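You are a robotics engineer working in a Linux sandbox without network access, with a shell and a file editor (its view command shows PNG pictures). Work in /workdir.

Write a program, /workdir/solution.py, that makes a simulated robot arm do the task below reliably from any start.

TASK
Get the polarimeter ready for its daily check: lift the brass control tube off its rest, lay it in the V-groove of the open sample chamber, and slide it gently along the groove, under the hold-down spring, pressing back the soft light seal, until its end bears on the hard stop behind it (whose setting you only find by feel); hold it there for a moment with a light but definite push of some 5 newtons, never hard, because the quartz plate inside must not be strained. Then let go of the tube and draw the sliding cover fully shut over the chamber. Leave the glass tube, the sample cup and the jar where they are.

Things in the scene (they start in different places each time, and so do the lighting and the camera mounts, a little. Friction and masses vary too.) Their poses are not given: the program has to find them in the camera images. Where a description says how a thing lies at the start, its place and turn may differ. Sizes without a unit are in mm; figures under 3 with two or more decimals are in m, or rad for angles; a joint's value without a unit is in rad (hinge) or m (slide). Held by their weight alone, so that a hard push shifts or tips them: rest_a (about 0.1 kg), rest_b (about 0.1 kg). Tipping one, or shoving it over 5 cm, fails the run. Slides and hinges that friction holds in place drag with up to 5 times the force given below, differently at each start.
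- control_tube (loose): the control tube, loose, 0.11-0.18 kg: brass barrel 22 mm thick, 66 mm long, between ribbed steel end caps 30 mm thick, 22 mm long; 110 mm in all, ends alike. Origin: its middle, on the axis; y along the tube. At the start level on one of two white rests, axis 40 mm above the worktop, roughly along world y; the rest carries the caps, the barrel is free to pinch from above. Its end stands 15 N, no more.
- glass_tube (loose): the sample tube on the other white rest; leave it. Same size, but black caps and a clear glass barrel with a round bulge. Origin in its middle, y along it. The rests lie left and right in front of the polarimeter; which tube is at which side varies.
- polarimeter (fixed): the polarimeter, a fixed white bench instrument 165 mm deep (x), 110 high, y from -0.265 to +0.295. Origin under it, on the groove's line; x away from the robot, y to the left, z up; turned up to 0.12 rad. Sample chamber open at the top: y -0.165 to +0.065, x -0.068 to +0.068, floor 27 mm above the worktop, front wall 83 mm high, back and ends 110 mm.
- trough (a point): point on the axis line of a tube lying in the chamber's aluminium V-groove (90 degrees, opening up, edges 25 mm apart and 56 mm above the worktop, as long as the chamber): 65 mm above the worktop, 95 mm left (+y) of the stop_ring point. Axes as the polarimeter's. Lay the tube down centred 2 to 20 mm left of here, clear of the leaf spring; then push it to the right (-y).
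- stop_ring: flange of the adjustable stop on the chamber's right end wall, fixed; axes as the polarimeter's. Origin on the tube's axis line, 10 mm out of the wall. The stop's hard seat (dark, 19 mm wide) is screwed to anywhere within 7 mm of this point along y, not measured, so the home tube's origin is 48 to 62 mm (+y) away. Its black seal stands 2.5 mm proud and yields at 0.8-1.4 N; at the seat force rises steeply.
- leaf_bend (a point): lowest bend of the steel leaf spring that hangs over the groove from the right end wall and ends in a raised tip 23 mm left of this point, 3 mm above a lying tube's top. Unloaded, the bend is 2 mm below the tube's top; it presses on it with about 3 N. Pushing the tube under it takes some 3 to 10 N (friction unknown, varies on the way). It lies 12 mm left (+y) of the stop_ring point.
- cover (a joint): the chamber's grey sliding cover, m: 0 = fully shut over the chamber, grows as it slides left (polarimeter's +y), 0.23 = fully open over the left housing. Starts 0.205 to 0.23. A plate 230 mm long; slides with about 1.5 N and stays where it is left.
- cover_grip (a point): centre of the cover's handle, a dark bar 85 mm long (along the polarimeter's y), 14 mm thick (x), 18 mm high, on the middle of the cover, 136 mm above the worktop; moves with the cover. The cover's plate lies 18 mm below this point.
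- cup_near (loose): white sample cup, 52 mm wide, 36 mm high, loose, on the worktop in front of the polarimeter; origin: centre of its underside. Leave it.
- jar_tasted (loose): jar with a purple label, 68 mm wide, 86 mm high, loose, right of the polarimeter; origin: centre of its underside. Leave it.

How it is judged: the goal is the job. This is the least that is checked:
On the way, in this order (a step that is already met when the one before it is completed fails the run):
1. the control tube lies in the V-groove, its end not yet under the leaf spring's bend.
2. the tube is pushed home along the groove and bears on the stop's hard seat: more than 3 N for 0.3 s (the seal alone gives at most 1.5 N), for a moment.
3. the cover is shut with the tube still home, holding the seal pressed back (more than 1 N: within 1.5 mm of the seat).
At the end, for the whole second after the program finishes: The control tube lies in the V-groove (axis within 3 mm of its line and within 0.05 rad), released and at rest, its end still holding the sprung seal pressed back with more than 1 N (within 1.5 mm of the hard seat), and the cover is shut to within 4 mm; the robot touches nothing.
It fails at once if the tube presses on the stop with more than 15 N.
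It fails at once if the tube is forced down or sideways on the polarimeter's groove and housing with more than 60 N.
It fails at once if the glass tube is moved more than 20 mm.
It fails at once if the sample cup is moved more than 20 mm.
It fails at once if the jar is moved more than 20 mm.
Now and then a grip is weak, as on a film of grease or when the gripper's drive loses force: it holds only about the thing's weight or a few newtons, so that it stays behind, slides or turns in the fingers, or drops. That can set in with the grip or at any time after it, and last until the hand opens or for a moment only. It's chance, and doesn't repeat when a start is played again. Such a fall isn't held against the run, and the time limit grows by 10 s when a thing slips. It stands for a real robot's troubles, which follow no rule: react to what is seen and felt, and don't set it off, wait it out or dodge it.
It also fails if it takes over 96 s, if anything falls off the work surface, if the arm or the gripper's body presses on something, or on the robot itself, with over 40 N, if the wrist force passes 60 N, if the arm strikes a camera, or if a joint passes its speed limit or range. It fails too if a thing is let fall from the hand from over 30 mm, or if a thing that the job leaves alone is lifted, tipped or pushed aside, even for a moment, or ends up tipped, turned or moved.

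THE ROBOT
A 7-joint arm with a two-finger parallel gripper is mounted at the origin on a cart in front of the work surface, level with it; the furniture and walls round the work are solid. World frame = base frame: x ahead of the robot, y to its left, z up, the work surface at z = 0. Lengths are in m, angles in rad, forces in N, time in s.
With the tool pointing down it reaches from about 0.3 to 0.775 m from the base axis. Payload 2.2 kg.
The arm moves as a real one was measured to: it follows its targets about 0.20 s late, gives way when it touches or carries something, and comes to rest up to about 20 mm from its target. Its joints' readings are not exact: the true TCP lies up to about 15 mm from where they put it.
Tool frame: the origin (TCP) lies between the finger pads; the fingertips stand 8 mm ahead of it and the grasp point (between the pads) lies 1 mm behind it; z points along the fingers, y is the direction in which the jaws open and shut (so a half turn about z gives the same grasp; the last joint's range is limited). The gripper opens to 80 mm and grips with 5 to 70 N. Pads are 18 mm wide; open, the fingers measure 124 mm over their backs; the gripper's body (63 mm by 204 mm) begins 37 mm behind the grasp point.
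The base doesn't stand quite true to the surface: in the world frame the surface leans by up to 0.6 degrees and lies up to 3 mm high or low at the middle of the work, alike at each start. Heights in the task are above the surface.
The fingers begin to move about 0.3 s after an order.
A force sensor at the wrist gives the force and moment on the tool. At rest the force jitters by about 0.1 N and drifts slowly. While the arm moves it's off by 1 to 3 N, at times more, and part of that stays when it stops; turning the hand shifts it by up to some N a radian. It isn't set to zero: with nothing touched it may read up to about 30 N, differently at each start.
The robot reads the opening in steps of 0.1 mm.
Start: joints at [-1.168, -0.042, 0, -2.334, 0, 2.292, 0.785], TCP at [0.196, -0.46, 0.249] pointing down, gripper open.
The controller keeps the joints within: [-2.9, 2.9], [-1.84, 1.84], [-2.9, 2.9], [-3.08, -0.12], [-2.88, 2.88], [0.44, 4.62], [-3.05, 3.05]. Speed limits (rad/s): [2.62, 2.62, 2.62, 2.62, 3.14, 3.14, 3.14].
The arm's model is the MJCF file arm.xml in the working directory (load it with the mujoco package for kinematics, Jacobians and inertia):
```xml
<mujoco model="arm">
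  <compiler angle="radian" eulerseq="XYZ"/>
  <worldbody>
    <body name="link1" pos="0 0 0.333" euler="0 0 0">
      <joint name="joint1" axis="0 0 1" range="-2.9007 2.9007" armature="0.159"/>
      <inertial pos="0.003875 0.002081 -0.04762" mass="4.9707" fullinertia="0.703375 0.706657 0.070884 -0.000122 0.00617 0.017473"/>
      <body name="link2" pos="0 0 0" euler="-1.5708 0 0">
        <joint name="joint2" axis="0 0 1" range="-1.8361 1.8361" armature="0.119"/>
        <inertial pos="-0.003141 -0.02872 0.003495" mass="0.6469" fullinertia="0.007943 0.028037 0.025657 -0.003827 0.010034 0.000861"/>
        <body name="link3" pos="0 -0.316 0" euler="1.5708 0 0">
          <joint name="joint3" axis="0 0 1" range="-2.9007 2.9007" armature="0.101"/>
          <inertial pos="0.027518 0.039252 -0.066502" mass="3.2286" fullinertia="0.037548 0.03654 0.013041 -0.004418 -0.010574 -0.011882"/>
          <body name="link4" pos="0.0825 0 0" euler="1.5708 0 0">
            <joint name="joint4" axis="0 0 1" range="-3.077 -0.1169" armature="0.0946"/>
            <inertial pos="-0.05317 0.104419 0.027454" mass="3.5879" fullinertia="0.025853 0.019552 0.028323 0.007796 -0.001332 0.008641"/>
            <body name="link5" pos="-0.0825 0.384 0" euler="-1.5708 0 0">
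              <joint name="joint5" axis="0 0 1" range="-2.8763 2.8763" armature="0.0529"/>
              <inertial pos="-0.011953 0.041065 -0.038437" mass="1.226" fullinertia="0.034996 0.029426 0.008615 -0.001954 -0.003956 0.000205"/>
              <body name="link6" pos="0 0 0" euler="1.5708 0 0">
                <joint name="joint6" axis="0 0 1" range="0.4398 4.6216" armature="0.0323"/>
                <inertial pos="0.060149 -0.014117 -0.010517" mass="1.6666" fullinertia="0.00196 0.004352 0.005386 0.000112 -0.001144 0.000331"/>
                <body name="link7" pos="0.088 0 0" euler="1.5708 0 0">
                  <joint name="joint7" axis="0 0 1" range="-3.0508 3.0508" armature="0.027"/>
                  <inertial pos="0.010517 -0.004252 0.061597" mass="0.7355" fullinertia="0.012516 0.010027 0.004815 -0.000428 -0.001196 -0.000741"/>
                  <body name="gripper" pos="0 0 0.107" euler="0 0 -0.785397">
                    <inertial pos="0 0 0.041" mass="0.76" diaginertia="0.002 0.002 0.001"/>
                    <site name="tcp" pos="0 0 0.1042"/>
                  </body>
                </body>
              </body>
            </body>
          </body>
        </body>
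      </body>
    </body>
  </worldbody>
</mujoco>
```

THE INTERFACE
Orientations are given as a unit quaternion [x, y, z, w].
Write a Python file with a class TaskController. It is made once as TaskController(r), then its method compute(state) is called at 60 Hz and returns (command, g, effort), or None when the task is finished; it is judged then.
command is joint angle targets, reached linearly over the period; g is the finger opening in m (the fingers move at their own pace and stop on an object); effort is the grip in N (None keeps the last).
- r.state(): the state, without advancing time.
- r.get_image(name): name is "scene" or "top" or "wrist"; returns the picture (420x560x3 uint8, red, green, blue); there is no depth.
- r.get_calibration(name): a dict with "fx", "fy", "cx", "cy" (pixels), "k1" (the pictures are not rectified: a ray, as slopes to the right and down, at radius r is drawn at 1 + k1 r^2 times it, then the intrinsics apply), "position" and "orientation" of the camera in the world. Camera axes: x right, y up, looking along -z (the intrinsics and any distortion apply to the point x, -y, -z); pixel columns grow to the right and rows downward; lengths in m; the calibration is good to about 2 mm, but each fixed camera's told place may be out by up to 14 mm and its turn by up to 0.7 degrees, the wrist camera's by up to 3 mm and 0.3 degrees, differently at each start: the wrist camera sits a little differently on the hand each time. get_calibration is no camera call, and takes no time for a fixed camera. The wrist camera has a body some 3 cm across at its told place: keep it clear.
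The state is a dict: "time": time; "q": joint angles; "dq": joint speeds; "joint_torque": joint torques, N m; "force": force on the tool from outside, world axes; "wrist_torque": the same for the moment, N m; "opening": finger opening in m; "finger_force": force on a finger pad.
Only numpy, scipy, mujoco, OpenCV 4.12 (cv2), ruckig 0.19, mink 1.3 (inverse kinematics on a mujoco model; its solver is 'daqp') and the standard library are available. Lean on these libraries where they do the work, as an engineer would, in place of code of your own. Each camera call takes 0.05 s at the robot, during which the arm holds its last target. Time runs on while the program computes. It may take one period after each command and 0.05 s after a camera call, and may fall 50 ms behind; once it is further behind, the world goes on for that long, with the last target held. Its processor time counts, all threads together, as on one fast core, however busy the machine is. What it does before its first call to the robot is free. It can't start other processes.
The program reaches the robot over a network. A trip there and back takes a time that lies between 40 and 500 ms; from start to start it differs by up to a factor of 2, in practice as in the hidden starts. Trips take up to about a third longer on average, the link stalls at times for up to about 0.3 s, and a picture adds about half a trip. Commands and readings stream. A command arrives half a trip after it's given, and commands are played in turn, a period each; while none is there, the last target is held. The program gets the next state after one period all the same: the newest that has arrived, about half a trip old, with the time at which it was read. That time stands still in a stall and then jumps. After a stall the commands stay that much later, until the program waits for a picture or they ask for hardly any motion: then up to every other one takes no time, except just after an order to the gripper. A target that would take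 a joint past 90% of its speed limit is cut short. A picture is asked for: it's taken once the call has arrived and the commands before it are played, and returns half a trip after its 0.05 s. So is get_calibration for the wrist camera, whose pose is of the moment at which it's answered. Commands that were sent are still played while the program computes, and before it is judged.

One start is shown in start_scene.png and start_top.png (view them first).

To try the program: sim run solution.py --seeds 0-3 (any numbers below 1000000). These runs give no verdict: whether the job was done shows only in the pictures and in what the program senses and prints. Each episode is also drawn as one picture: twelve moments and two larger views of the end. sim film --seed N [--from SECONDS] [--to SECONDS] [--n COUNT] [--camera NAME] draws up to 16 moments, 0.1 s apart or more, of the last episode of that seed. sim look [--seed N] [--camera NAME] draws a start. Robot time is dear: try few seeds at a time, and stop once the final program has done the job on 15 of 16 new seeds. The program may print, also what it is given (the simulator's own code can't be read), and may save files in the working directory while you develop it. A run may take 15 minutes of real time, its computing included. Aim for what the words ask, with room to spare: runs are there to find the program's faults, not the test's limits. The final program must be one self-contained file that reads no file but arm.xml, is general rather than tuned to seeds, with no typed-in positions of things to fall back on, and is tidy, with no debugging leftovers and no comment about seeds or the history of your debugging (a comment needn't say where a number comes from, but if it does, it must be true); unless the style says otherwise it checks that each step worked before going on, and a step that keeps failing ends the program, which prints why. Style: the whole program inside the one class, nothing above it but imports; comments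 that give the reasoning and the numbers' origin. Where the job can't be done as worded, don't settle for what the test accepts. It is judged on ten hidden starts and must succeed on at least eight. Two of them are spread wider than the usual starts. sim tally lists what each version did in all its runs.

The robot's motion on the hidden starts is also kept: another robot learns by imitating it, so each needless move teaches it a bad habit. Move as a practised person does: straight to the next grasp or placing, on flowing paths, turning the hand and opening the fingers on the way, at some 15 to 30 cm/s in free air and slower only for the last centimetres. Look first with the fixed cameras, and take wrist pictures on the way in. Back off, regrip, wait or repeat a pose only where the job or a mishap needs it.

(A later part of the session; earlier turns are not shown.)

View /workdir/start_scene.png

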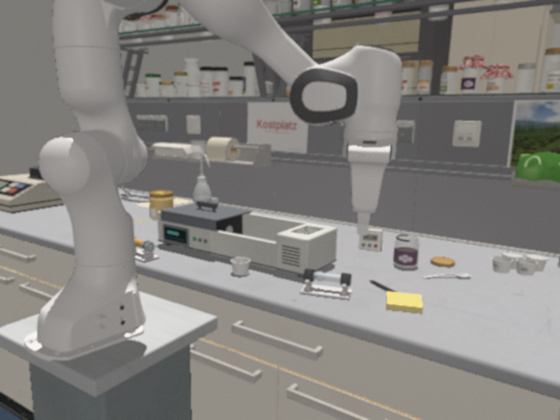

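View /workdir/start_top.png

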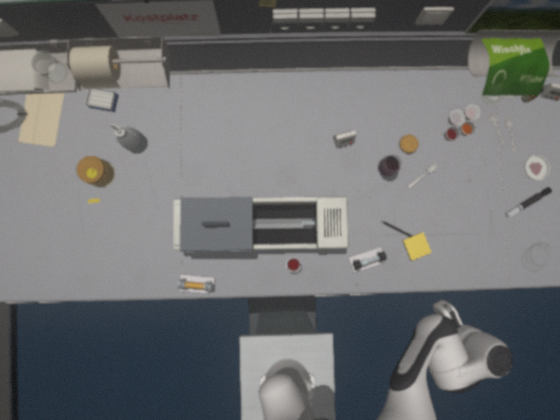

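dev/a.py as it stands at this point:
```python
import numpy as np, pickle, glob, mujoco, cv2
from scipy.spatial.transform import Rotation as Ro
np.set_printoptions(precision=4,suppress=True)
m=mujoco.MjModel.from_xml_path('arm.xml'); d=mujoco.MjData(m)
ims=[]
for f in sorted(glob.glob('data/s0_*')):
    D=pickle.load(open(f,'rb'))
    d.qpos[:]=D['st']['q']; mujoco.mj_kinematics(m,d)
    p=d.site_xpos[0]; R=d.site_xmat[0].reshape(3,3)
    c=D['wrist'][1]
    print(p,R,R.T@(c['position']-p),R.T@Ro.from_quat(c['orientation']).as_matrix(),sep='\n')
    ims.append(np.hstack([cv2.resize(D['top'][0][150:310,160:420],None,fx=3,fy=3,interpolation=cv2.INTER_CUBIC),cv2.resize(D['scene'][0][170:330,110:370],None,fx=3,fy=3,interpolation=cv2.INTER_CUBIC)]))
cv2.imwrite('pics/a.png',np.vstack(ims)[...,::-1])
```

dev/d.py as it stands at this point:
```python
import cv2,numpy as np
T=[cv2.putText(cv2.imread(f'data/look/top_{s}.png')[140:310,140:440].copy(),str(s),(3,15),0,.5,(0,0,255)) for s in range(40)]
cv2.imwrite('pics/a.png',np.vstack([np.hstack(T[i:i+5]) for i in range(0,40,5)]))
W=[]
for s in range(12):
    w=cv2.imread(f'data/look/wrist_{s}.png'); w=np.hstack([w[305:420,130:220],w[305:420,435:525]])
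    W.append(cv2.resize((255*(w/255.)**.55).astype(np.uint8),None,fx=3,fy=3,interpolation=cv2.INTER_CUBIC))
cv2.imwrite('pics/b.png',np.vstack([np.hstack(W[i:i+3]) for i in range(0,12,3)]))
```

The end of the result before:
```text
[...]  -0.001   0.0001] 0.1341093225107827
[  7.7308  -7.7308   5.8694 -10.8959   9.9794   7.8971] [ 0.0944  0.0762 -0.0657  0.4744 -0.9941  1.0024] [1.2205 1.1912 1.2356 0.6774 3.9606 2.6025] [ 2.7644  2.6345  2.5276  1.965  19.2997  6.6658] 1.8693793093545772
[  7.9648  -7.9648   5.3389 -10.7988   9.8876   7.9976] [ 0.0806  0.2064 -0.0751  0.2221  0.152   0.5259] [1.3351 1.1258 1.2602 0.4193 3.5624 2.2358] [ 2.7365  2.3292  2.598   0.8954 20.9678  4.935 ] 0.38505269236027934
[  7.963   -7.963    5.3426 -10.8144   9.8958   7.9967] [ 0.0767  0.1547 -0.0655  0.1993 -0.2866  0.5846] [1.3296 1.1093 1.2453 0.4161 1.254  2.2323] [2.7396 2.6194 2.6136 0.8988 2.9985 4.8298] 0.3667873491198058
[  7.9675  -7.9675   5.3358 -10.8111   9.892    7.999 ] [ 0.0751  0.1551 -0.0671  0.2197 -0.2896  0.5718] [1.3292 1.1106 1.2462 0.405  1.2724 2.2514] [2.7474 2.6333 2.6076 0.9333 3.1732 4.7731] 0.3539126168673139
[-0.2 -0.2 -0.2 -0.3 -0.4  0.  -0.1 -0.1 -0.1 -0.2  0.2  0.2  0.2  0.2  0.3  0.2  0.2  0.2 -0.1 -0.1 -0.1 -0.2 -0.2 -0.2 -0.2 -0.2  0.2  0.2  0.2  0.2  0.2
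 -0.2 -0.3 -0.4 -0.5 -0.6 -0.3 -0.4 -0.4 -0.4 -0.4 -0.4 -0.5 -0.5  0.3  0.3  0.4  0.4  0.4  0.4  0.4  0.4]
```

```bash
cd /workdir; cat > solution.py <<'E'
from collections import deque

import cv2
import mink
import mujoco
import numpy as np
import ruckig
from scipy.interpolate import BSpline
from scipy.optimize import least_squares
from scipy.spatial.transform import Rotation


class TaskController:
    """Seats the control tube in the polarimeter and draws the cover shut.

    The job is a generator that yields once per control period. A hand pose is
    (x, y, z, yaw, pitch, lean, spin): yaw and pitch give the direction of the
    thing to be held, lean tips the hand about that direction towards the robot,
    and spin (0 or pi) puts the wrist camera on the right or on the left. Things
    have poses (x, y, z, yaw, pitch) with their length along their own y axis.
    """

    DT = 1 / 60

    # Sizes from the task description; places are in the polarimeter's frame.
    BARREL_RADIUS, BARREL_HALF, CAP_RADIUS = 0.011, 0.033, 0.015
    REST_Z, GROOVE_Z, HANDLE_Z = 0.040, 0.065, 0.136
    LAY_Y = -0.050           # 10 mm left of the trough point, mid-way in the allowed band
    HOME_Y = -0.100          # the tube's middle when home, give or take 7 mm
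    HANDLE_SHUT_Y = -0.050   # the handle is in the middle of the cover

    # With the tube in the groove an upright hand's body (204 mm across) would sit
    # on the 110 mm back wall. Leaning it towards the 83 mm front wall and holding
    # the tube 3 mm ahead of the TCP clears both walls by 7 mm or more, keeps the
    # fingertips above the groove's edges, and leaves 5 mm of pad past the axis.
    LEAN, HOLD_AHEAD = 0.16, 0.003
    OPEN, GRIP = 0.046, 25.0

    # The arm's servo, fitted to logged joint torques: a joint spring and damper,
    # a Cartesian pair at the flange, dry friction, and some weight at the hand
    # that the servo does not know of.
    JOINT_K = np.diag([40.0, 30, 50, 25, 35, 25, 10])
    JOINT_D = np.diag([5.0, 7, 5, 6, 3.7, 2.6, 1.4])
    FLANGE_K = np.diag([400.0, 400, 400, 15, 15, 15])
    FLANGE_D = np.diag([37.0, 37, 37, 2, 2, 2])
    FRICTION = np.array([0.78, 1.02, 0.75, 0.68, 0.82, 0.58, 0.36])
    HAND_WEIGHT, TUBE_WEIGHT = 3.5, 1.4

    # The wrist camera's told pose (get_calibration), expressed in the tool frame.
    MOUNT_POSITION = np.array([0.08334, -0.01687, -0.08447])
    MOUNT_ROTATION = Rotation.from_quat([0.69342, 0.69435, 0.13601, 0.13621]).as_matrix()

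    class Failure(Exception):
        """A step cannot be done; the program ends and says why."""

    class Mishap(Exception):
        """A step went wrong in a way that another try can mend."""

    def __init__(self, r):
        self.robot = r
        self.model = mujoco.MjModel.from_xml_path("arm.xml")
        self.data = mujoco.MjData(self.model)
        self.ik = mink.Configuration(self.model)
        self.hand_task = mink.FrameTask("tcp", "site", 1.0, 0.3)
        self.elbow_task = mink.PostureTask(self.model, [0, 0, 0.004, 0, 0.002, 0, 0], gain=0.05)
        self.elbow_task.set_target(np.zeros(7))
        self.limits = [mink.ConfigurationLimit(self.model, min_distance_from_limits=0.05)]
        self.history = deque(maxlen=120)
        self.drag = np.zeros(7)
        self.load = np.zeros(3)
        self.opening, self.holding = 0.08, False
        self.job = self.run()

    def compute(self, state):
        self.sense(state)
        try:
            return next(self.job), self.opening, self.GRIP
        except StopIteration:
            return None
        except self.Failure as why:
            print("Stopped:", why)
            return None

    # ------------------------------------------------------------------ the job

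#JOB

    # ----------------------------------------------------------- grasp planning

    def plan_grasp(self, tube):
        """Hand pose for pinching the barrel, leaning no more than the obstacles need."""
        spin = self.choose_spin(tube)
        leans = np.arange(-0.4, 0.72, 0.02)
        poses = [self.backed_off(np.r_[tube, lean, spin], self.HOLD_AHEAD) for lean in leans]
        room = np.array([self.clearance(pose) for pose in poses])
        best = np.argmax(np.minimum(room, 0.012) - 0.004 * abs(leans - self.LEAN))
        # The boxes are a few millimetres larger than the hand's rounded body.
        if room[best] < -0.003:
            raise self.Failure("the tube lies where the hand has no room to grasp it")
        return poses[best]

    def choose_spin(self, tube):
        """Of the two equal grasps, the nearer one that keeps the last joint in range."""
        handle = np.r_[self.handle_point(), self.instrument[3]]
        spins = sorted((0.0, np.pi), key=lambda s: abs(s + tube[3] - self.pose[6] - self.pose[3]))
        for spin in spins:
            # With the hand upright, joint 7 = 3/4 pi + bearing - turn of the hand.
            joint = [0.75 * np.pi + np.arctan2(p[1], p[0]) - p[3] - spin for p in (tube, handle)]
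            if np.abs(joint).max() < 2.9:
                break
        return spin

    def clearance(self, pose):
        """Least distance from the hand's body, fingers and camera to what stands about."""
        def block(xs, ys, zs):
            return np.stack(np.meshgrid(xs, ys, zs), -1).reshape(-1, 3)

        back = self.OPEN / 2
        hand = np.vstack([block([-0.03, 0, 0.03], np.linspace(-0.102, 0.102, 35), [-0.038]),
                          block([-0.01, 0.01], [-back - 0.02, back + 0.02], [-0.02]),
                          block(*[[-0.015, 0.015]] * 3) + self.MOUNT_POSITION])
        points = pose[:3] + hand @ self.hand_axes(pose).T
        local = self.to_local(self.instrument, points)
        edge = self.cover - 0.165
        boxes = np.array([  # x from, y from, x to, y to, top
            [-0.083, -0.265, 0.083, -0.165, 0.110],             # right housing
            [-0.083, 0.065, 0.083, 0.295, 0.110],               # left housing
            [-0.083, -0.165, -0.068, 0.065, 0.083],             # front wall
            [0.068, -0.165, 0.083, 0.065, 0.110],               # back wall
            [-0.088, edge, 0.088, edge + 0.23, 0.118],          # cover
            [-0.007, edge + 0.07, 0.007, edge + 0.16, 0.145]])  # handle
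        beyond = local[:, None] - boxes[:, 2:]
        beyond[..., :2] = np.maximum(beyond[..., :2], boxes[:, :2] - local[:, None, :2])
        gaps = [np.linalg.norm(np.maximum(beyond, 0), axis=2) + np.minimum(beyond.max(2), 0),
                local[:, 2]]
        for cup in self.cups:
            aside = np.linalg.norm(local[:, :2] - cup[:2], axis=1) - 0.028
            gaps.append(np.maximum(aside, local[:, 2] - 0.038))
        return min(gap.min() for gap in gaps)

    # ------------------------------------------------------------------- motion

    def move(self, *poses, speed=0.28, end_speed=0.0, until=None):
        """One flowing move that rounds the given corners and ends at the last pose."""
        corners = np.array([self.pose, *poses])
        degree = min(len(poses), 2)
        knots = np.r_[[0] * degree, np.linspace(0, 1, len(corners) - degree + 1), [1] * degree]
        curve, u = BSpline(knots, corners, degree), np.linspace(0, 1, 200)
        # A radian of turning counts as 0.2 m, which keeps the wrist near 1.4 rad/s at most.
        steps = np.diff(curve(u), axis=0) * [1, 1, 1, 0.2, 0.2, 0.2, 0.2]
        arc = np.r_[0, np.cumsum(np.linalg.norm(steps, axis=1))]
        order, timing = ruckig.InputParameter(1), ruckig.Trajectory(1)
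        order.target_position, order.target_velocity = [arc[-1]], [end_speed]
        order.max_velocity, order.max_acceleration, order.max_jerk = [speed], [0.7], [3.5]
        ruckig.Ruckig(1).calculate(order, timing)
        for tick in range(1, int(timing.duration / self.DT) + 2):
            along = timing.at_time(min(tick * self.DT, timing.duration))[0][0]
            yield self.servo(curve(np.interp(along, arc, u)))
            if until and until():
                return True
        return False

    def wait(self, seconds, until=None):
        """Hold the pose; True as soon as `until` is met, False when the time is up."""
        for _ in range(round(seconds / self.DT)):
            yield self.servo(self.pose)
            if until and until():
                return True
        return False

    def servo(self, pose):
        """Joint targets that put the hand at `pose` despite sag, friction and `self.load`."""
        before = self.ik.q
        turn = mink.SO3.from_matrix(self.hand_axes(pose))
        self.hand_task.set_target(mink.SE3.from_rotation_and_translation(turn, pose[:3]))
        step = mink.solve_ik(self.ik, [self.hand_task, self.elbow_task], 1.0, "daqp",
                             damping=2e-5, limits=self.limits)
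        step /= max(1.0, np.abs(step).max() / (1.9 * self.DT))
        self.ik.update(before + step)
        self.pose = np.array(pose)

        # A joint's friction turns round within its first milliradian of travel.
        self.drag += (np.sign(step) - self.drag) * np.minimum(np.abs(step) / 0.0005, 0.2)
        tcp, flange = np.zeros((3, 7)), np.zeros((6, 7))
        mujoco.mj_jacSite(self.model, self.ik.data, tcp, None, 0)
        mujoco.mj_jacBody(self.model, self.ik.data, flange[:3], flange[3:], self.model.nbody - 1)
        stiffness = self.JOINT_K + flange.T @ self.FLANGE_K @ flange
        damping = self.JOINT_D + flange.T @ self.FLANGE_D @ flange
        # All joints are left the same 0.1 s of lag, so that the hand keeps to its path.
        torque = (self.FRICTION * self.drag + (damping - 0.1 * stiffness) @ step / self.DT
                  + flange[2] * self.HAND_WEIGHT + tcp.T @ self.load)
        target = self.ik.q + np.linalg.solve(stiffness, torque)
        return np.clip(target, *(self.model.jnt_range + [0.02, -0.02]).T)

    # ------------------------------------------------------------------ feeling

    def sense(self, state):
        self.fresh = not self.history or state["time"] > self.state["time"]
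        self.state = state
        self.tcp, self.tcp_axes = self.forward(state["q"])
        if self.fresh:
            self.history.append(np.r_[state["time"], self.tcp, state["force"], state["opening"]])

    def recent(self, seconds):
        """Rows (time, TCP, force, opening) of the latest readings, two at least if there are."""
        rows = np.array(self.history)
        return rows[-max(2, np.count_nonzero(rows[:, 0] >= rows[-1, 0] - seconds)):]

    def force(self, seconds=0.07):
        return self.recent(seconds)[:, 4:7].mean(0)

    def still(self):
        return np.ptp(self.recent(0.07)[:, 1:4], axis=0).max() < 0.0004

    def forward(self, q):
        self.data.qpos[:] = q
        mujoco.mj_kinematics(self.model, self.data)
        return self.data.site_xpos[0].copy(), self.data.site_xmat[0].reshape(3, 3).copy()

    # ----------------------------------------------------------------- geometry

    @staticmethod
    def axes(pose):
        (cy, cp), (sy, sp) = np.cos(pose[3:5]), np.sin(pose[3:5])
        return np.array([[cy, -sy * cp, sy * sp], [sy, cy * cp, -cy * sp], [0, sp, cp]])

    def hand_axes(self, pose):
        turn = Rotation.from_euler("YZX", [-pose[5], pose[6] - np.pi / 2, np.pi])
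        return self.axes(pose) @ turn.as_matrix()

    def to_world(self, pose, points):
        return pose[:3] + np.asarray(points) @ self.axes(pose).T

    def to_local(self, pose, points):
        return (points - pose[:3]) @ self.axes(pose)

    def backed_off(self, pose, distance):
        return np.r_[pose[:3] - distance * self.hand_axes(pose)[:, 2], pose[3:]]

    def at_height(self, pose, height):
        return np.r_[pose[:2], self.instrument[2] + height, pose[3:]]

    def handle_point(self):
        return self.to_world(self.instrument, [0, self.HANDLE_SHUT_Y + self.cover, self.HANDLE_Z])

    # ------------------------------------------------------------------ cameras

    def top_view(self):
        view = dict(self.robot.get_calibration("top"), image=self.robot.get_image("top"))
        view["axes"] = Rotation.from_quat(view["orientation"]).as_matrix()
        view["position"] = view["position"] + self.top_shift
        return view

    def wrist_view(self):
        """A wrist picture, placed by the joint readings that arrive with it."""
        image = self.robot.get_image("wrist")
        self.sense(self.robot.state())
        return dict(self.wrist, image=image, axes=self.tcp_axes @ self.MOUNT_ROTATION,
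                    position=self.tcp + self.tcp_axes @ self.mount)

    @staticmethod
    def project(view, points):
        rays = (points - view["position"]) @ view["axes"]
        slopes = rays[..., :2] * [1, -1] / np.maximum(-rays[..., 2:], 1e-3)
        # The distortion is held constant far outside the picture, where it would fold back.
        slopes = slopes * (1 + view["k1"] * np.minimum((slopes ** 2).sum(-1, keepdims=True), 2))
        return slopes * [view["fx"], view["fy"]] + [view["cx"], view["cy"]]

    @staticmethod
    def sample(image, pixels, outside=np.nan):
        return cv2.remap(image, pixels.astype(np.float32), None, cv2.INTER_LINEAR,
                         borderValue=outside)

    @staticmethod
    def channel(view, weights=(1 / 3, 1 / 3, 1 / 3)):
        return view["image"].astype(np.float32) @ np.float32(weights)

    def plan_view(self, view, height, step):
        """The picture laid out on a level plane over the arm's reach, and that grid."""
        x, y = np.meshgrid(np.arange(0.25, 0.85, step), np.arange(-0.6, 0.6, step), indexing="ij")
        grid = np.dstack([x, y, np.full_like(x, height)])
        return self.sample(view["image"], self.project(view, grid), 0), grid

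    @staticmethod
    def edges(lines):
        """Points, directions and bright sides along lines (from, to, bright side, count)."""
        rows = [np.hstack([np.linspace(a, b, n), np.tile(np.r_[np.subtract(b, a), side], (n, 1))])
                for a, b, side, n in lines]
        return np.split(np.vstack(rows), 3, axis=1)

    def placed(self, pose, edges):
        points, along, side = (part @ self.axes(pose).T for part in edges)
        return points + pose[:3], along, side

    def normals(self, view, edges):
        """Pixels of edge points, and the unit normals that point to their bright side."""
        points, along, side = edges
        pixels = self.project(view, points)
        normals = (self.project(view, points + 1e-3 * along) - pixels)[:, ::-1] * [1, -1]
        normals /= np.linalg.norm(normals, axis=1, keepdims=True) + 1e-12
        towards = self.project(view, points + 1e-4 * side) - pixels
        return pixels, normals * np.sign((normals * towards).sum(1, keepdims=True))

    def fit_edges(self, view, image, outline, guess, spread, reaches):
        """Fit the parameters of `outline` to brightness steps within `reaches` pixels.

        `spread` is how far each parameter may be expected to lie from its guess.
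        Returns the parameters and the share of the edge points in view that agree.
        """
        value = guess = np.array(guess, float)
        for reach in reaches:
            pixels, normals = self.normals(view, outline(value))
            offsets = np.arange(-reach - 1, reach + 1.1, 0.25)
            profiles = self.sample(image, pixels[:, None] + offsets[:, None] * normals[:, None])
            rise = cv2.blur(np.nan_to_num(profiles[:, 8:] - profiles[:, :-8]), (5, 1))
            found = pixels + offsets[rise.argmax(1) + 4, None] * normals
            clear = rise.max(1) > 6

            def misfit(trial):
                off = ((self.project(view, outline(trial)[0]) - found) * normals).sum(1)
                return np.r_[off * clear, 0.7 * (trial - guess) / spread]

            fit = least_squares(misfit, value, x_scale=spread, loss="soft_l1", f_scale=0.7,
                                ftol=1e-3, max_nfev=8)
            value = fit.x
        agree = clear & (np.abs(fit.fun[:len(clear)]) < 1.5)
        return value, agree.sum() / max(np.isfinite(profiles).all(1).sum(), len(clear) / 3)

    def edge_support(self, view, image, edges, candidates):
        """Mean brightness step over the edges, for each candidate placing of their points."""
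        normals = 1.5 * self.normals(view, edges)[1]
        pixels = self.project(view, candidates)
        rise = self.sample(image, pixels + normals) - self.sample(image, pixels - normals)
        # Saturating, so that one hard shadow cannot outvote several true edges.
        return np.tanh(np.nan_to_num(rise) / 30).mean(1)

    # ------------------------------------------------------------------- seeing

    def find_mount(self):
        """The wrist camera's place on the hand, from where it sees the open pads."""
        view = dict(self.wrist, image=self.robot.get_image("wrist"),
                    position=self.MOUNT_POSITION, axes=self.MOUNT_ROTATION)
        lines = []
        for s in (-1, 1):
            # The black pad's outline in mm, fitted to pictures from many mountings.
            for a, b, side, count in (((8, 2, 5.3), (8, 6, 5.3), (0, 0, 1), 5),
                                      ((-8, 2, -10.8), (-8, 6, -10.8), (-1, 0, 0), 5),
                                      ((8, 9.9, 3.3), (8, 9.9, -7.8), (0, s, 0), 8),
                                      ((5, 8, -10.8), (-6, 8, -10.8), (0, s, 0), 8)):
                lines.append((*(np.array([a, b]) + [0, 40, 0]) * [1, s, 1] / 1000, side, count))
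        points, along, side = self.edges(lines)
        shift, share = self.fit_edges(view, self.channel(view, (0, 0, 1)),
                                      lambda d: (points - d, along, side),
                                      np.zeros(3), [0.002] * 3, (10, 5, 3))
        trusted = share > 0.6 and np.abs(shift).max() < 0.004
        return self.MOUNT_POSITION + shift * trusted

    def blobs(self, view, height, colours):
        """(centre, yaw, length, width) of each patch within the HSV ranges `colours`."""
        plan, grid = self.plan_view(view, height, 0.002)
        hsv = cv2.cvtColor(cv2.blur(plan, (2, 2)), cv2.COLOR_RGB2HSV)
        mask = np.max([cv2.inRange(hsv, low, high) for low, high in colours], axis=0)
        # Closing bridges the two thin steel rings on the barrel.
        mask = cv2.morphologyEx(mask, cv2.MORPH_CLOSE, np.ones((5, 5), np.uint8))
        count, labels, stats, _ = cv2.connectedComponentsWithStats(mask)
        for label in range(1, count):
            if stats[label, cv2.CC_STAT_AREA] > 60:
                points = grid[labels == label]
                variances, vectors = np.linalg.eigh(np.cov(points[:, :2].T))
                x, y = vectors[:, 1] * np.copysign(1, vectors[1, 1])
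                yield points.mean(0), np.arctan2(-x, y), *np.sqrt(12 * variances[::-1])

    def find_cups(self, view):
        """Places of the sample cups, known by their red contents."""
        red = [((0, 90, 35), (6, 255, 255)), ((172, 90, 35), (180, 255, 255))]
        return [self.to_local(self.instrument, centre)
                for centre, _, length, _ in self.blobs(view, 0.025, red) if length < 0.055]

    def find_tube(self, view, height, slack=0.35):
        """Rough pose of the brass patch most like the 66 x 22 mm barrel, or None."""
        best, least = None, slack
        for centre, yaw, length, width in self.blobs(view, height, [((9, 80, 35), (29, 255, 255))]):
            # The barrel's dark flanks make it look a little thinner than it is.
            error = np.hypot(np.log(length / 0.066), 0.6 * np.log(width / 0.020 + 1e-6))
            if error < least and length > 2 * width:
                best, least = np.r_[centre, yaw, 0], error
        return best

    def barrel_outline(self, view, tube):
        """The border of the brass as this camera sees it: two flanks and two arcs."""
        eye = self.to_local(tube, view["position"])
        bearing = np.arctan2(eye[0], eye[2])
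        graze = np.arccos(min(self.BARREL_RADIUS / np.hypot(eye[0], eye[2]), 1))
        rows = []
        for s in (-1, 1):
            x, z = np.sin(bearing + s * graze), np.cos(bearing + s * graze)
            rows += [(self.BARREL_RADIUS * x, y, self.BARREL_RADIUS * z, 0, 1, 0, x, 0, z)
                     for y in np.linspace(-0.019, 0.019, 12)]
            # Seen from beyond a cap, the brass ends at the cap's rim.
            radius = self.CAP_RADIUS if s * eye[1] > self.BARREL_HALF else self.BARREL_RADIUS
            angles = bearing + np.linspace(-0.5, 0.5, 7)
            rows += [(radius * x, s * self.BARREL_HALF, radius * z, z, 0, -x, 0, s, 0)
                     for x, z in zip(np.sin(angles), np.cos(angles))]
        return self.placed(tube, np.split(np.array(rows), 3, axis=1))

    def fit_tube(self, view, guess, spread):
        """The tube's pose from a wrist picture, its distance from its size; or None."""
        # Red less blue is nil on everything grey, lit or shadowed. Scaled by its
        # value just inside the brass, it has its step on the true border.
        brass = cv2.GaussianBlur(self.channel(view, (1, 0, -1)), (3, 3), 0)
        image = -100 * brass / np.maximum(cv2.dilate(brass, np.ones((7, 7), np.uint8)), 50)
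        tube, share = self.fit_edges(view, image, lambda pose: self.barrel_outline(view, pose),
                                     guess, spread, (22, 8, 3))
        return tube if share > 0.7 else None

    def chamber_edges(self, eye, lengths):
        """Lengthwise borders of the black floor: against the groove and the side walls."""
        lines = []
        for s, top in ((-1, 0.083), (1, 0.110)):
            # Widths measured in wrist pictures: groove 31 mm outside, floor mat 134 mm.
            x, z = (0.067, 0.028) if s * eye[0] < 0.068 else (0.068, top)
            lines += [((s * 0.0155, lengths[0], 0.0536), (s * 0.0155, lengths[1], 0.0536), (-s, 0, 0), 12),
                      ((s * x, lengths[0], z), (s * x, lengths[2], z), (s, 0, 0), 20)]
        return lines

    def find_instrument(self, view):
        """The polarimeter's pose from above: a dark chamber split by the bright groove."""
        step = 0.004
        plan, grid = self.plan_view(view, 0.07, step)
        plan = np.log(plan.mean(2, dtype=np.float32) + 20)
        x, y = np.mgrid[-24:25, -50:51] * step
        best = (-1, None)
        for yaw in np.arange(-0.2, 0.21, 0.04):
            across = np.abs(x * np.cos(yaw) + y * np.sin(yaw))
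            along = y * np.cos(yaw) - x * np.sin(yaw)
            dark = (across > 0.015) & (across < 0.068) & (along > -0.165) & (along < 0.052)
            match = cv2.matchTemplate(plan, np.float32(~dark), cv2.TM_CCOEFF_NORMED)
            _, score, _, (column, row) = cv2.minMaxLoc(match)
            if score > best[0]:
                best = (score, np.r_[grid[row + 24, column + 50, :2], 0, yaw, 0])
        score, guess = best
        lines = self.chamber_edges(self.to_local(guess, view["position"]), (-0.14, 0.03, 0.03))
        lines += [((s * 0.025, -0.163, 0.108), (s * 0.055, -0.163, 0.108), (0, -1, 0), 8)
                  for s in (-1, 1)]
        edges = self.edges(lines)
        pose, share = self.fit_edges(view, self.channel(view), lambda p: self.placed(p, edges),
                                     guess, [0.01, 0.01, 1e-4, 0.04, 1e-4], (3, 2))
        if score < 0.5 or share < 0.5:
            raise self.Failure("the polarimeter's open chamber is not to be seen")
        return pose

    def fit_groove(self, view):
        """The polarimeter's pose across and above the groove, as the wrist camera sees it."""
        guess, image = self.instrument, self.channel(view)
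        eye = self.to_local(guess, view["position"])
        edges = self.edges(self.chamber_edges(eye, (-0.15, 0.035, 0.035)))
        # Leave out what the tube and the fingers hide, in the lower middle of the picture.
        column, row = self.project(view, self.placed(guess, edges)[0]).T
        seen = (row < 310) & ((row < 150) | (np.abs(edges[0][:, 0]) > 0.03))
        edges = [part[seen] for part in edges]
        shifts = np.mgrid[-0.016:0.0161:0.001, 0:1, -0.012:0.0121:0.003].reshape(3, -1).T
        shifts = shifts @ self.axes(guess).T
        best = (-1, None)
        for turn in np.arange(-0.04, 0.041, 0.01):
            pose = guess + [0, 0, 0, turn, 0]
            placed = self.placed(pose, edges)
            support = self.edge_support(view, image, placed, placed[0] + shifts[:, None])
            if support.max() > best[0]:
                best = (support.max(), pose + np.r_[shifts[support.argmax()], 0, 0])
        pose, share = self.fit_edges(view, image, lambda p: self.placed(p, edges), best[1],
                                     [0.005, 1e-4, 0.005, 0.02, 0.01], (5, 3))
        return pose if share > 0.55 else None

    def find_cover(self, view, low, high):
        """How far the cover is open, from where along its track the dark handle is."""
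        lines = []
        for s in (-1, 1):
            lines += [((s * 0.007, -0.036, 0.139), (s * 0.007, 0.036, 0.139), (s, 0, 0), 10),
                      ((-0.003, s * 0.0425, 0.139), (0.003, s * 0.0425, 0.139), (0, s, 0), 6)]
        edges = self.placed(self.instrument, self.edges(lines))
        shifts = np.mgrid[-0.004:0.0041:0.001, low:high:0.001, 0:1].reshape(3, -1).T
        moved = (shifts + [0, self.HANDLE_SHUT_Y, 0]) @ self.axes(self.instrument).T
        support = self.edge_support(view, self.channel(view), edges, edges[0] + moved[:, None])
        return shifts[support.argmax(), 1] if support.max() > 0.15 else None
E
cat > dev/g.py <<'E'
import pickle,sys,glob,time; sys.path[:0]=['dev','.']
import numpy as np,cv2
from solution import *
np.set_printoptions(precision=3,suppress=True,linewidth=200)
Ds=[pickle.load(open(f,'rb')) for f in glob.glob('data/s0_*')]
cal=dict(Ds[0]['top'][1]); cal['position']=np.mean([D['top'][1]['position'] for D in Ds],0); cal['orientation']=np.mean([D['top'][1]['orientation'] for D in Ds],0)
class R:
    def get_calibration(s,n): return cal
    def get_image(s,n): return cv2.imread(f'data/look/{n}_{s.k}.png')[...,::-1].copy()
r=R(); T=[]
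for k in range(40):
    r.k=k; c=TaskController(r); c.top_shift=0; c.wrist=Ds[0]['wrist'][1]; v=c.top_view(); t=time.process_time()
    c.instrument=c.find_instrument(v); c.cover=c.find_cover(v,.19,.245); c.cups=c.find_cups(v); tube=c.find_tube(v,.04); mo=c.find_mount()
    c.pose=np.array([.196,-.46,.249,.403,0,0,0]); c.ik.update(Ds[0]['st']['q'])
    if tube is None or c.cover is None: print(k,'NONE',tube,c.cover); continue
    try: g=c.plan_grasp(tube)
    except Exception as e: print(k,e,c.to_local(c.instrument,tube[:3])); continue
    t=time.process_time()-t
    Q=np.array(list(c.move(c.backed_off(g,.09)))+list(c.move(g))); p,A=c.forward(c.ik.q)
    print(k,c.instrument[[0,1,3]],'%.3f'%c.cover,len(c.cups),tube[[0,1,3]],'d %.0f lean %.2f spin %.0f room %.0f'%(-1e3*c.to_local(c.instrument,tube[:3])[0]-82.5,g[5],g[6],1e3*c.clearance(g)),c.ik.q.round(2),'err %.1f v %.1f t %.2f'%(1e3*np.linalg.norm(p-g[:3]),abs(np.diff(Q,axis=0)).max()*60,t),(1e3*(mo-c.MOUNT_POSITION)).round(1))
    im=cv2.resize(v['image'][...,::-1],None,fx=2,fy=2,interpolation=cv2.INTER_CUBIC)
    for P in np.vstack([c.to_world(c.instrument,[[.0825,-.165,.11],[-.0825,-.165,.11],[.0825,-.265,.11],[-.0825,-.265,.11],[0,-.05,.055],[.088,c.cover-.165,.118],[-.088,c.cover-.165,.118]]+c.cups),c.handle_point(),c.to_world(tube,[[0,.033,0],[0,-.033,0]])]):
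        cv2.circle(im,tuple(np.round(c.project(v,P)*2+.5).astype(int).tolist()),2,(0,255,0),-1)
    T.append(im[290:610,290:850])
T=[T[i] for i in (6,11,14,15,17,20,23,24,25,27,30,32)]
cv2.imwrite('pics/a.png',np.vstack([np.hstack(T[i:i+3]) for i in range(0,12,3)]))
E
sed -i 's/^#JOB/    def run(self):\n        yield\n#JOB/' solution.py; OMP_NUM_THREADS=1 python dev/g.py
```

View /workdir/pics/a.png

```text
0 [ 0.608 -0.077 -0.14 ] 0.221 1 [ 0.34  -0.307  0.096] d 151 lean 0.16 spin 0 room 52 [-0.85  0.35  0.15 -2.55  0.48  3.    1.08] err 0.0 v 0.7 t 0.16 [ 1.3 -1.   0.6]
1 [ 0.619 -0.044  0.107] 0.233 3 [ 0.431 -0.225  0.173] d 123 lean 0.16 spin 0 room 26 [-0.6   0.4   0.13 -2.49  0.32  3.    1.39] err 0.0 v 0.6 t 0.15 [0.8 2.1 0.2]
2 [ 0.589 -0.007 -0.088] 0.206 3 [ 0.431 -0.152  0.062] d 62 lean 0.56 spin 0 room 13 [-0.26  0.37 -0.04 -2.43  2.34  2.87 -0.3 ] err 0.0 v 1.9 t 0.15 [ 2.1 -0.2 -0.4]
3 [ 0.634 -0.073  0.015] 0.226 2 [ 0.437 -0.192 -0.215] d 116 lean 0.16 spin 0 room 22 [-0.49  0.38  0.08 -2.55  0.08  3.08  2.07] err 0.0 v 1.2 t 0.18 [-0.5 -0.   0.8]
4 [ 0.661 -0.092 -0.091] 0.217 3 [ 0.478 -0.221 -0.238] d 88 lean 0.36 spin 0 room 12 [-0.67  0.51  0.32 -2.44  0.58  3.31  1.58] err 0.0 v 0.8 t 0.17 [-0.6  0.1 -2.7]
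5 [ 0.577  0.114 -0.053] 0.216 3 [ 0.372  0.244 -0.539] d 130 lean 0.16 spin 3 room 27 [ 0.41  0.34  0.1  -2.54 -0.77  2.89  1.  ] err 0.0 v 3.7 t 0.17 [-2.1 -0.6 -1.8]
6 [ 0.605  0.09  -0.07 ] 0.220 2 [ 0.406  0.318 -0.229] d 131 lean 0.16 spin 3 room 28 [ 0.62  0.44  0.02 -2.36 -0.51  2.87  0.56] err 0.0 v 2.7 t 0.15 [-0.4 -0.8  1.8]
7 [ 0.681  0.072 -0.067] 0.210 2 [ 0.455 -0.198  0.675] d 125 lean 0.16 spin 0 room 35 [-0.54  0.41  0.13 -2.42  0.36  2.89  0.91] err 0.0 v 0.6 t 0.15 [-0.4  1.   0.4]
8 [0.566 0.054 0.079] 0.203 3 [ 0.376  0.293 -0.228] d 89 lean 0.52 spin 3 room 12 [-0.87 -1.33  2.03 -2.42  1.68  2.57 -0.65] err 0.0 v 21.2 t 0.16 [0.4 1.3 0.4]
9 [ 0.518 -0.114  0.037] 0.226 2 [0.398 0.372 0.085] d 19 lean 0.16 spin 3 room 56 [ 0.68  0.49  0.04 -2.28 -0.45  2.88  0.27] err 0.0 v 2.5 t 0.14 [-0.2 -1.   0.5]
10 [ 0.604  0.036 -0.074] 0.213 3 [ 0.435 -0.264 -0.092] d 64 lean 0.16 spin 0 room 18 [-0.64  0.43  0.1  -2.43  0.21  3.    1.69] err 0.0 v 0.9 t 0.12 [ 1.7  2.  -1.7]
11 [ 0.632 -0.032 -0.137] 0.213 2 [ 0.45   0.418 -0.334] d 159 lean 0.16 spin 3 room 56 [ 0.76  0.62  0.   -2.   -0.32  2.68  0.59] err 0.0 v 0.7 t 0.13 [ 2.3 -0.6 -0.9]
12 [ 0.66  -0.055 -0.127] 0.201 3 [ 0.447 -0.269 -0.629] d 101 lean 0.32 spin 0 room 13 [-0.46  0.47 -0.1  -2.48 -0.15  3.27  2.59] err 0.0 v 2.0 t 0.12 [-1.3  0.3  1.3]
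13 [ 0.65  -0.075 -0.058] 0.228 1 [ 0.423 -0.159 -0.138] d 139 lean 0.16 spin 0 room 45 [-0.45  0.35  0.1  -2.62  0.12  3.12  2.01] err 0.0 v 1.2 t 0.12 [-0.1 -1.3  1. ]
14 [ 0.645 -0.062  0.094] 0.226 3 [0.481 0.341 0.447] d 42 lean 0.16 spin 0 room 30 [ 0.57  0.57  0.04 -2.16 -0.17  2.88  2.66] err 0.0 v 1.0 t 0.14 [ 1.1 -0.6  0.2]
15 [ 0.607 -0.022 -0.116] 0.230 2 [ 0.482  0.131 -0.277] d 59 lean 0.66 spin 0 room 10 [-1.42 -1.18  2.13 -2.33  2.2   2.84  1.64] err 0.0 v 5.2 t 0.15 [-1.   2.8  1.5]
16 [ 0.66   0.066 -0.055] 0.204 3 [ 0.393 -0.325  0.218] d 162 lean 0.16 spin 0 room 56 [-0.8   0.43  0.12 -2.39  0.34  2.91  1.11] err 0.0 v 0.6 t 0.15 [1.1 0.7 1.5]
17 [ 0.572  0.005 -0.031] 0.233 2 [0.346 0.38  0.351] d 155 lean 0.16 spin 0 room 56 [-0.81 -1.72  1.75 -2.29  1.86  1.76  2.02] err 0.0 v 5.7 t 0.17 [-2.1  0.7  1.4]
18 [ 0.583  0.109 -0.107] 0.222 3 [0.411 0.241 0.272] d 102 lean 0.40 spin 0 room 13 [-2.12 -0.49  2.65 -2.63 -0.29  3.47  3.  ] err 0.0 v 5.2 t 0.19 [ 1.4 -0.3  1.8]
19 [ 0.645  0.045 -0.102] 0.222 2 [ 0.412  0.305 -0.316] d 176 lean 0.16 spin 3 room 56 [ 0.6   0.44  0.01 -2.36 -0.5   2.87  0.62] err 0.0 v 2.8 t 0.18 [ 0.7  1.7 -0.3]
20 [ 0.668 -0.06   0.007] 0.241 2 [0.409 0.288 0.513] d 175 lean 0.16 spin 0 room 56 [ 0.55  0.42  0.03 -2.47 -0.22  3.04  2.64] err 0.0 v 1.0 t 0.15 [-0.6 -0.1  0.7]
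21 [ 0.572 -0.039 -0.139] 0.211 2 [ 0.436  0.337 -0.304] d 103 lean 0.16 spin 3 room 20 [ 0.66  0.5  -0.01 -2.24 -0.39  2.81  0.54] err 0.0 v 0.7 t 0.14 [-1.3  0.1  0.4]
22 [ 0.638 -0.044  0.003] 0.217 3 [0.391 0.341 0.119] d 164 lean 0.16 spin 3 room 56 [ 0.64  0.45  0.03 -2.37 -0.49  2.93  0.24] err 0.0 v 3.1 t 0.18 [ 1.  -0.2 -1.2]
23 [ 0.681  0.026 -0.138] 0.223 2 [ 0.455 -0.144  0.355] d 118 lean 0.16 spin 0 room 20 [-0.44  0.38  0.15 -2.51  0.34  3.01  1.36] err 0.0 v 0.6 t 0.17 [ 0.1 -0.1  2.2]
24 [ 0.574  0.04  -0.018] 0.207 1 [ 0.419 -0.275 -0.035] d 67 lean 0.16 spin 0 room 24 [-0.68  0.42  0.11 -2.45  0.26  3.    1.55] err 0.0 v 0.7 t 0.16 [-2.3  2.3 -1.6]
25 [ 0.636  0.032 -0.068] 0.214 2 [ 0.415 -0.194 -0.097] d 122 lean 0.16 spin 0 room 26 [-0.54  0.36  0.12 -2.59  0.22  3.1   1.8 ] err 0.0 v 1.1 t 0.15 [ 1.2  1.9 -0.1]
26 [ 0.63  -0.02   0.042] 0.227 2 [ 0.483  0.332 -0.47 ] d 49 lean 0.54 spin 3 room 12 [-1.44 -0.99  2.24 -2.15  0.68  2.85  0.12] err 0.0 v 3.8 t 0.17 [2.1 0.7 0.6]
27 [ 0.645  0.12  -0.083] 0.219 2 [ 0.501 -0.208 -0.029] d 34 lean 0.16 spin 0 room 39 [-0.47  0.48  0.08 -2.32  0.12  2.95  1.86] err 0.0 v 1.0 t 0.17 [-0.2 -1.5 -1.3]
28 [ 0.665 -0.023 -0.108] 0.209 3 [ 0.481 -0.092  0.229] d 93 lean 0.16 spin 0 room 13 [-0.3   0.4   0.12 -2.49  0.19  3.04  1.74] err 0.0 v 0.9 t 0.16 [-1.2  1.5 -1.6]
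29 [ 0.549  0.048 -0.074] 0.222 3 [ 0.325 -0.27  -0.341] d 117 lean 0.16 spin 0 room 56 [-0.82  0.31  0.18 -2.7   0.38  3.16  1.66] err 0.0 v 1.0 t 0.17 [ 1.2 -0.2  1.2]
30 [ 0.56  0.1  -0.01] 0.218 2 [ 0.407  0.256 -0.487] d 71 lean 0.64 spin 3 room 12 [-1.23 -0.96  2.23 -2.48  0.86  3.05  0.07] err 0.0 v 22.5 t 0.16 [ 1.7 -0.  -1.5]
31 [ 0.657  0.029 -0.03 ] 0.218 3 [ 0.443 -0.173  0.131] d 126 lean 0.16 spin 0 room 28 [-0.49  0.38  0.14 -2.53  0.28  3.05  1.58] err 0.0 v 0.7 t 0.17 [-1.8 -1.8 -0.1]
32 [ 0.485  0.129 -0.054] 0.224 2 [0.345 0.301 0.161] d 66 lean 0.64 spin 3 room 12 [-0.63 -1.54  2.05 -2.52  2.17  2.48 -1.14] err 0.0 v 24.0 t 0.15 [-0.5  0.5  0.8]
33 [ 0.59   0.048 -0.069] 0.230 2 [ 0.428 -0.189  0.02 ] d 63 lean 0.54 spin 0 room 13 [-0.34  0.39 -0.02 -2.4   2.23  2.89 -0.22] err 0.0 v 1.9 t 0.17 [-2.7  0.  -1.2]
34 [0.581 0.055 0.045] 0.213 2 [0.416 0.296 0.023] d 71 lean 0.60 spin 3 room 13 [-0.83 -1.66  1.97 -2.38  2.05  2.37 -1.  ] err 0.0 v 13.7 t 0.16 [1.6 1.4 0.3]
35 [0.599 0.092 0.088] 0.225 2 [0.418 0.143 0.189] d 94 lean 0.42 spin 0 room 12 [ 1.13  0.5  -0.57 -2.4   2.38  3.04  0.47] err 0.0 v 3.5 t 0.15 [ 1.9 -0.5 -2.2]
36 [ 0.634  0.086 -0.033] 0.218 2 [ 0.451 -0.205  0.829] d 91 lean 0.30 spin 0 room 13 [-0.6   0.42  0.17 -2.39  0.73  2.81  0.38] err 0.0 v 0.6 t 0.19 [-0.2 -1.  -1.8]
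37 [ 0.559 -0.026  0.013] 0.220 2 [ 0.324 -0.25  -0.615] d 156 lean 0.16 spin 0 room 56 [-0.69  0.29  0.02 -2.75 -0.03  3.21  2.33] err 0.0 v 1.5 t 0.17 [ 1.   1.  -2.1]
38 [ 0.502 -0.075  0.011] 0.211 1 [ 0.332  0.293 -0.028] d 83 lean 0.16 spin 3 room 41 [-0.78 -1.5   1.84 -2.49  1.76  1.94 -0.91] err 0.0 v 3.5 t 0.16 [ 1.2 -0.4  0.7]
39 [ 0.561  0.075 -0.046] 0.222 3 [ 0.373  0.311 -0.194] d 116 lean 0.16 spin 3 room 13 [ 0.55  0.4   0.09 -2.44 -0.67  2.9   0.69] err 0.0 v 4.5 t 0.16 [-1.3 -1.2 -0.5]
```

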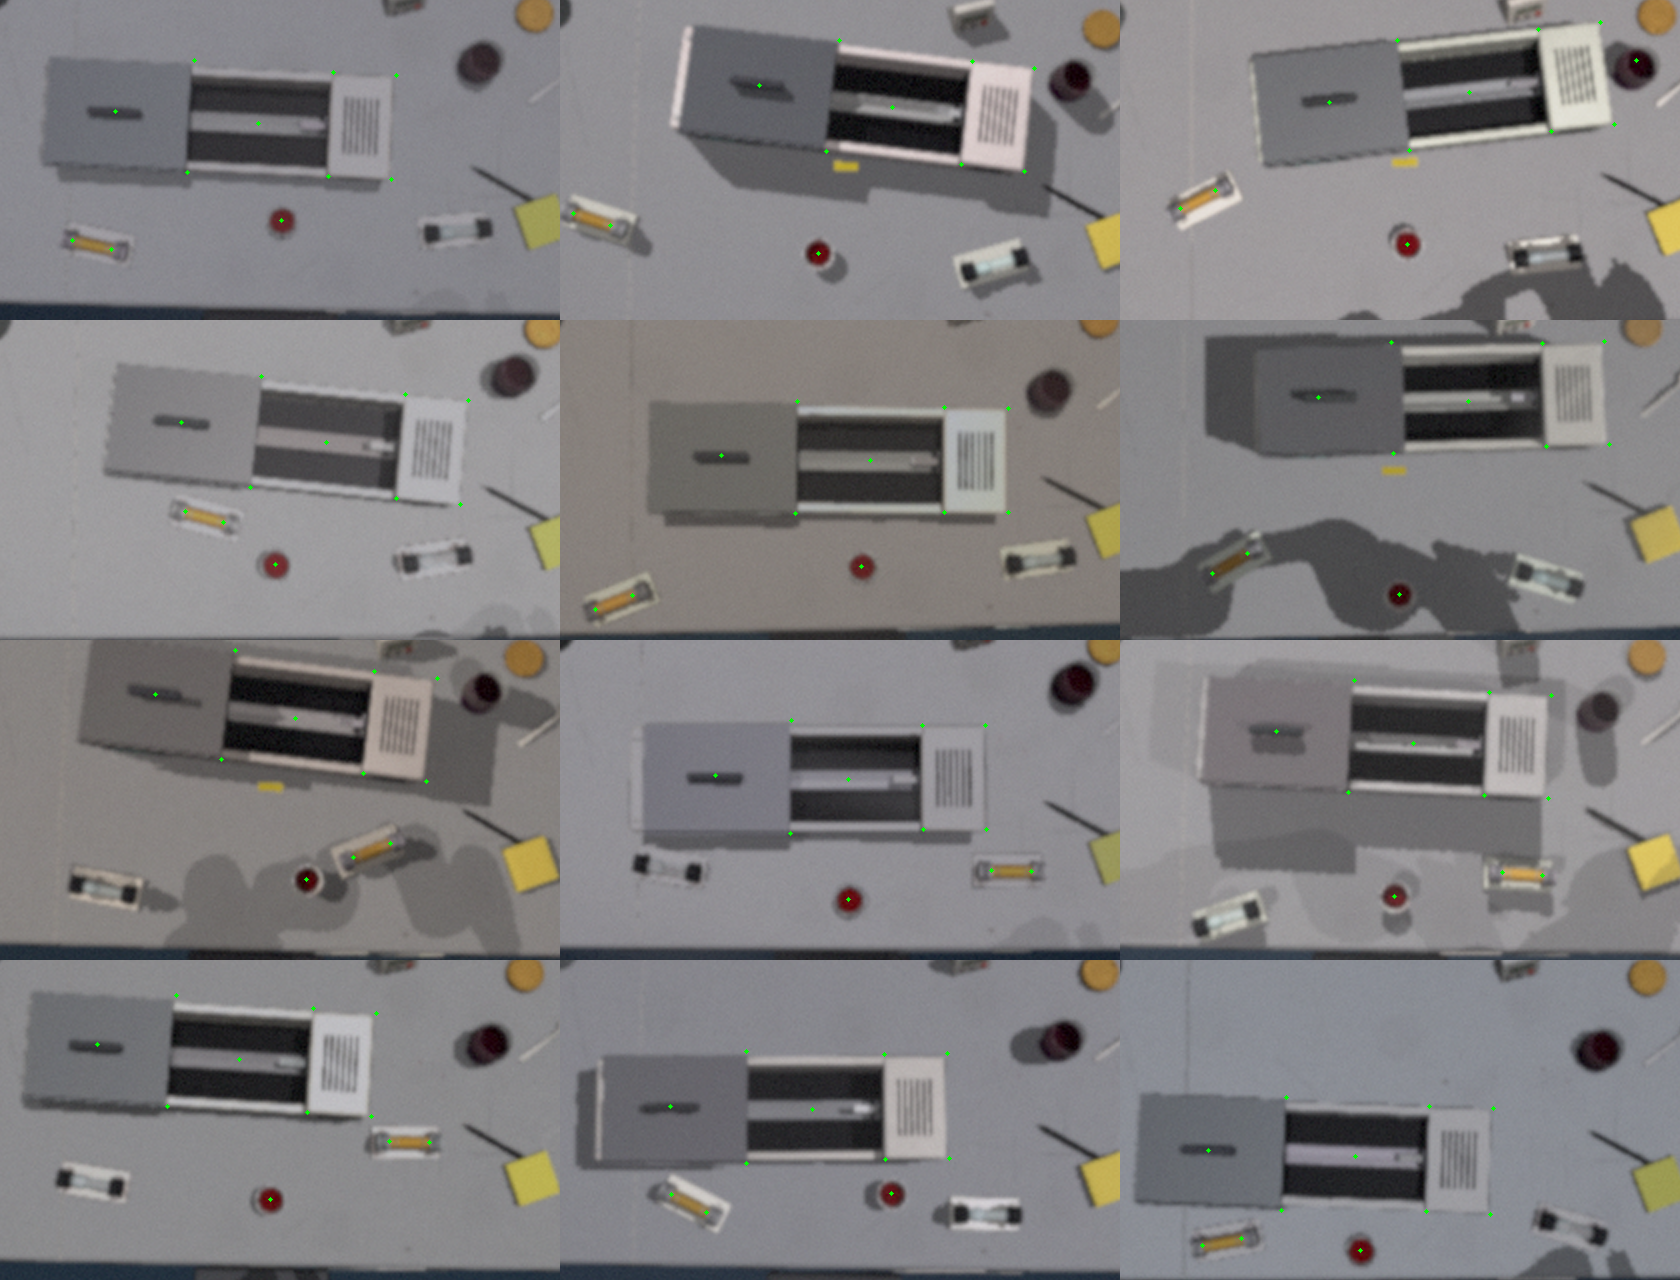

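```bash
cd /workdir; cat > dev/h.py <<'E'
import sys; sys.path[:0]=['dev','.']
from solution import *
np.set_printoptions(precision=2,suppress=True,linewidth=200)
c=TaskController(None); rng=np.random.default_rng(0); lo,hi=c.model.jnt_range.T
for k,x,y,yaw,lean,spin in [(2,.431,-.152,.06,.56,0),(8,.376,.293,-.23,.52,1),(15,.482,.131,-.28,.66,0),(26,.483,.332,-.47,.54,1),(30,.407,.256,-.49,.64,1),(32,.345,.301,.16,.64,1),(35,.418,.143,.19,.42,0),(38,.332,.293,0,.16,1),(99,.34,-.2,.2,.6,0)]:
    g=np.array([x,y,.043,yaw,0,lean,spin*np.pi]); A=c.hand_axes(g); S=[]
    def f(q):
        p,R=c.forward(q); return np.r_[300*(p-g[:3]),100*Rotation.from_matrix(R@A.T).as_rotvec(),q[2],.7*q[4]]
    for i in range(25):
        b=np.arctan2(y,x); q=np.array([b,.4,0,-2.4,0,3,2.356+b-yaw-g[6]])+(i>0)*rng.normal(size=7)*[.7,.2,.7,.1,1,.3,1]
        r=least_squares(f,np.clip(q,lo+.1,hi-.1),bounds=(lo,hi))
        if all(abs(r.x-s[1]).max()>.2 for s in S): S.append((r.cost,r.x,i))
    print(k)
    for s in sorted(S,key=lambda s:s[0])[:3]: print('   %.2f'%s[0],s[1],s[2])
E
python dev/h.py
```

```text
2
   0.07 [-0.73  0.53  0.17 -2.69 -0.46  3.72  2.15] 0
   1.32 [-0.05  0.38 -0.23 -2.44  2.3   2.82 -0.2 ] 1
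   1.78 [-1.81  1.03  1.03 -2.47 -2.26  2.75 -2.92] 11
8
   0.35 [ 1.74  0.68 -0.81 -2.58  0.29  3.24  0.25] 0
   0.61 [ 0.82  0.39 -0.16 -2.42 -1.56  2.8   1.63] 2
   2.24 [ 1.61  0.83 -0.86 -2.05 -2.76  3.44 -3.05] 15
15
   0.16 [ 0.84  0.65 -0.28 -2.52  0.71  3.69  2.58] 0
   1.68 [ 1.73  1.2  -1.02 -2.33  2.18  2.83  1.66] 18
26
   0.27 [ 1.16  0.65 -0.51 -2.14 -0.74  2.83  1.14] 0
   0.92 [ 0.37  1.09  0.69 -1.58  1.67  4.23 -1.67] 2
   1936.34 [ 0.44  0.9   0.1  -1.38  2.88  3.74  3.05] 13
30
   0.45 [ 1.82  0.84 -0.94 -2.54  0.2   3.13  0.59] 0
   0.55 [ 0.83  0.41 -0.18 -2.4  -1.47  2.63  1.76] 3
   0.71 [ 0.58  0.79  0.4  -2.14  1.61  4.04 -1.18] 14
32
   0.15 [ 1.27  0.6  -0.23 -2.64  0.7   3.75 -0.53] 0
   1.18 [ 0.63  0.36  0.09 -2.47 -2.19  2.71  1.9 ] 3
   1.73 [-0.98 -1.84  1.73 -2.49 -0.96  4.27  1.81] 8
35
   0.01 [ 0.46  0.43 -0.07 -2.75  0.14  3.59  2.43] 0
   1.49 [ 1.32  0.56 -0.73 -2.44  2.24  2.95  0.69] 1
38
   0.05 [ 1.04  0.34 -0.3  -2.63 -0.17  3.07  0.15] 0
   233.89 [ 1.41  0.7  -0.57 -2.03 -2.88  3.57 -3.05] 21
   292.52 [ 0.41  0.6   0.26 -2.03  2.88  3.57  3.05] 16
99
   0.23 [-1.27  0.56  0.28 -2.76 -0.89  3.69  1.96] 0
   1.02 [-0.54  0.26 -0.03 -2.64  2.04  2.68 -0.39] 5
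```

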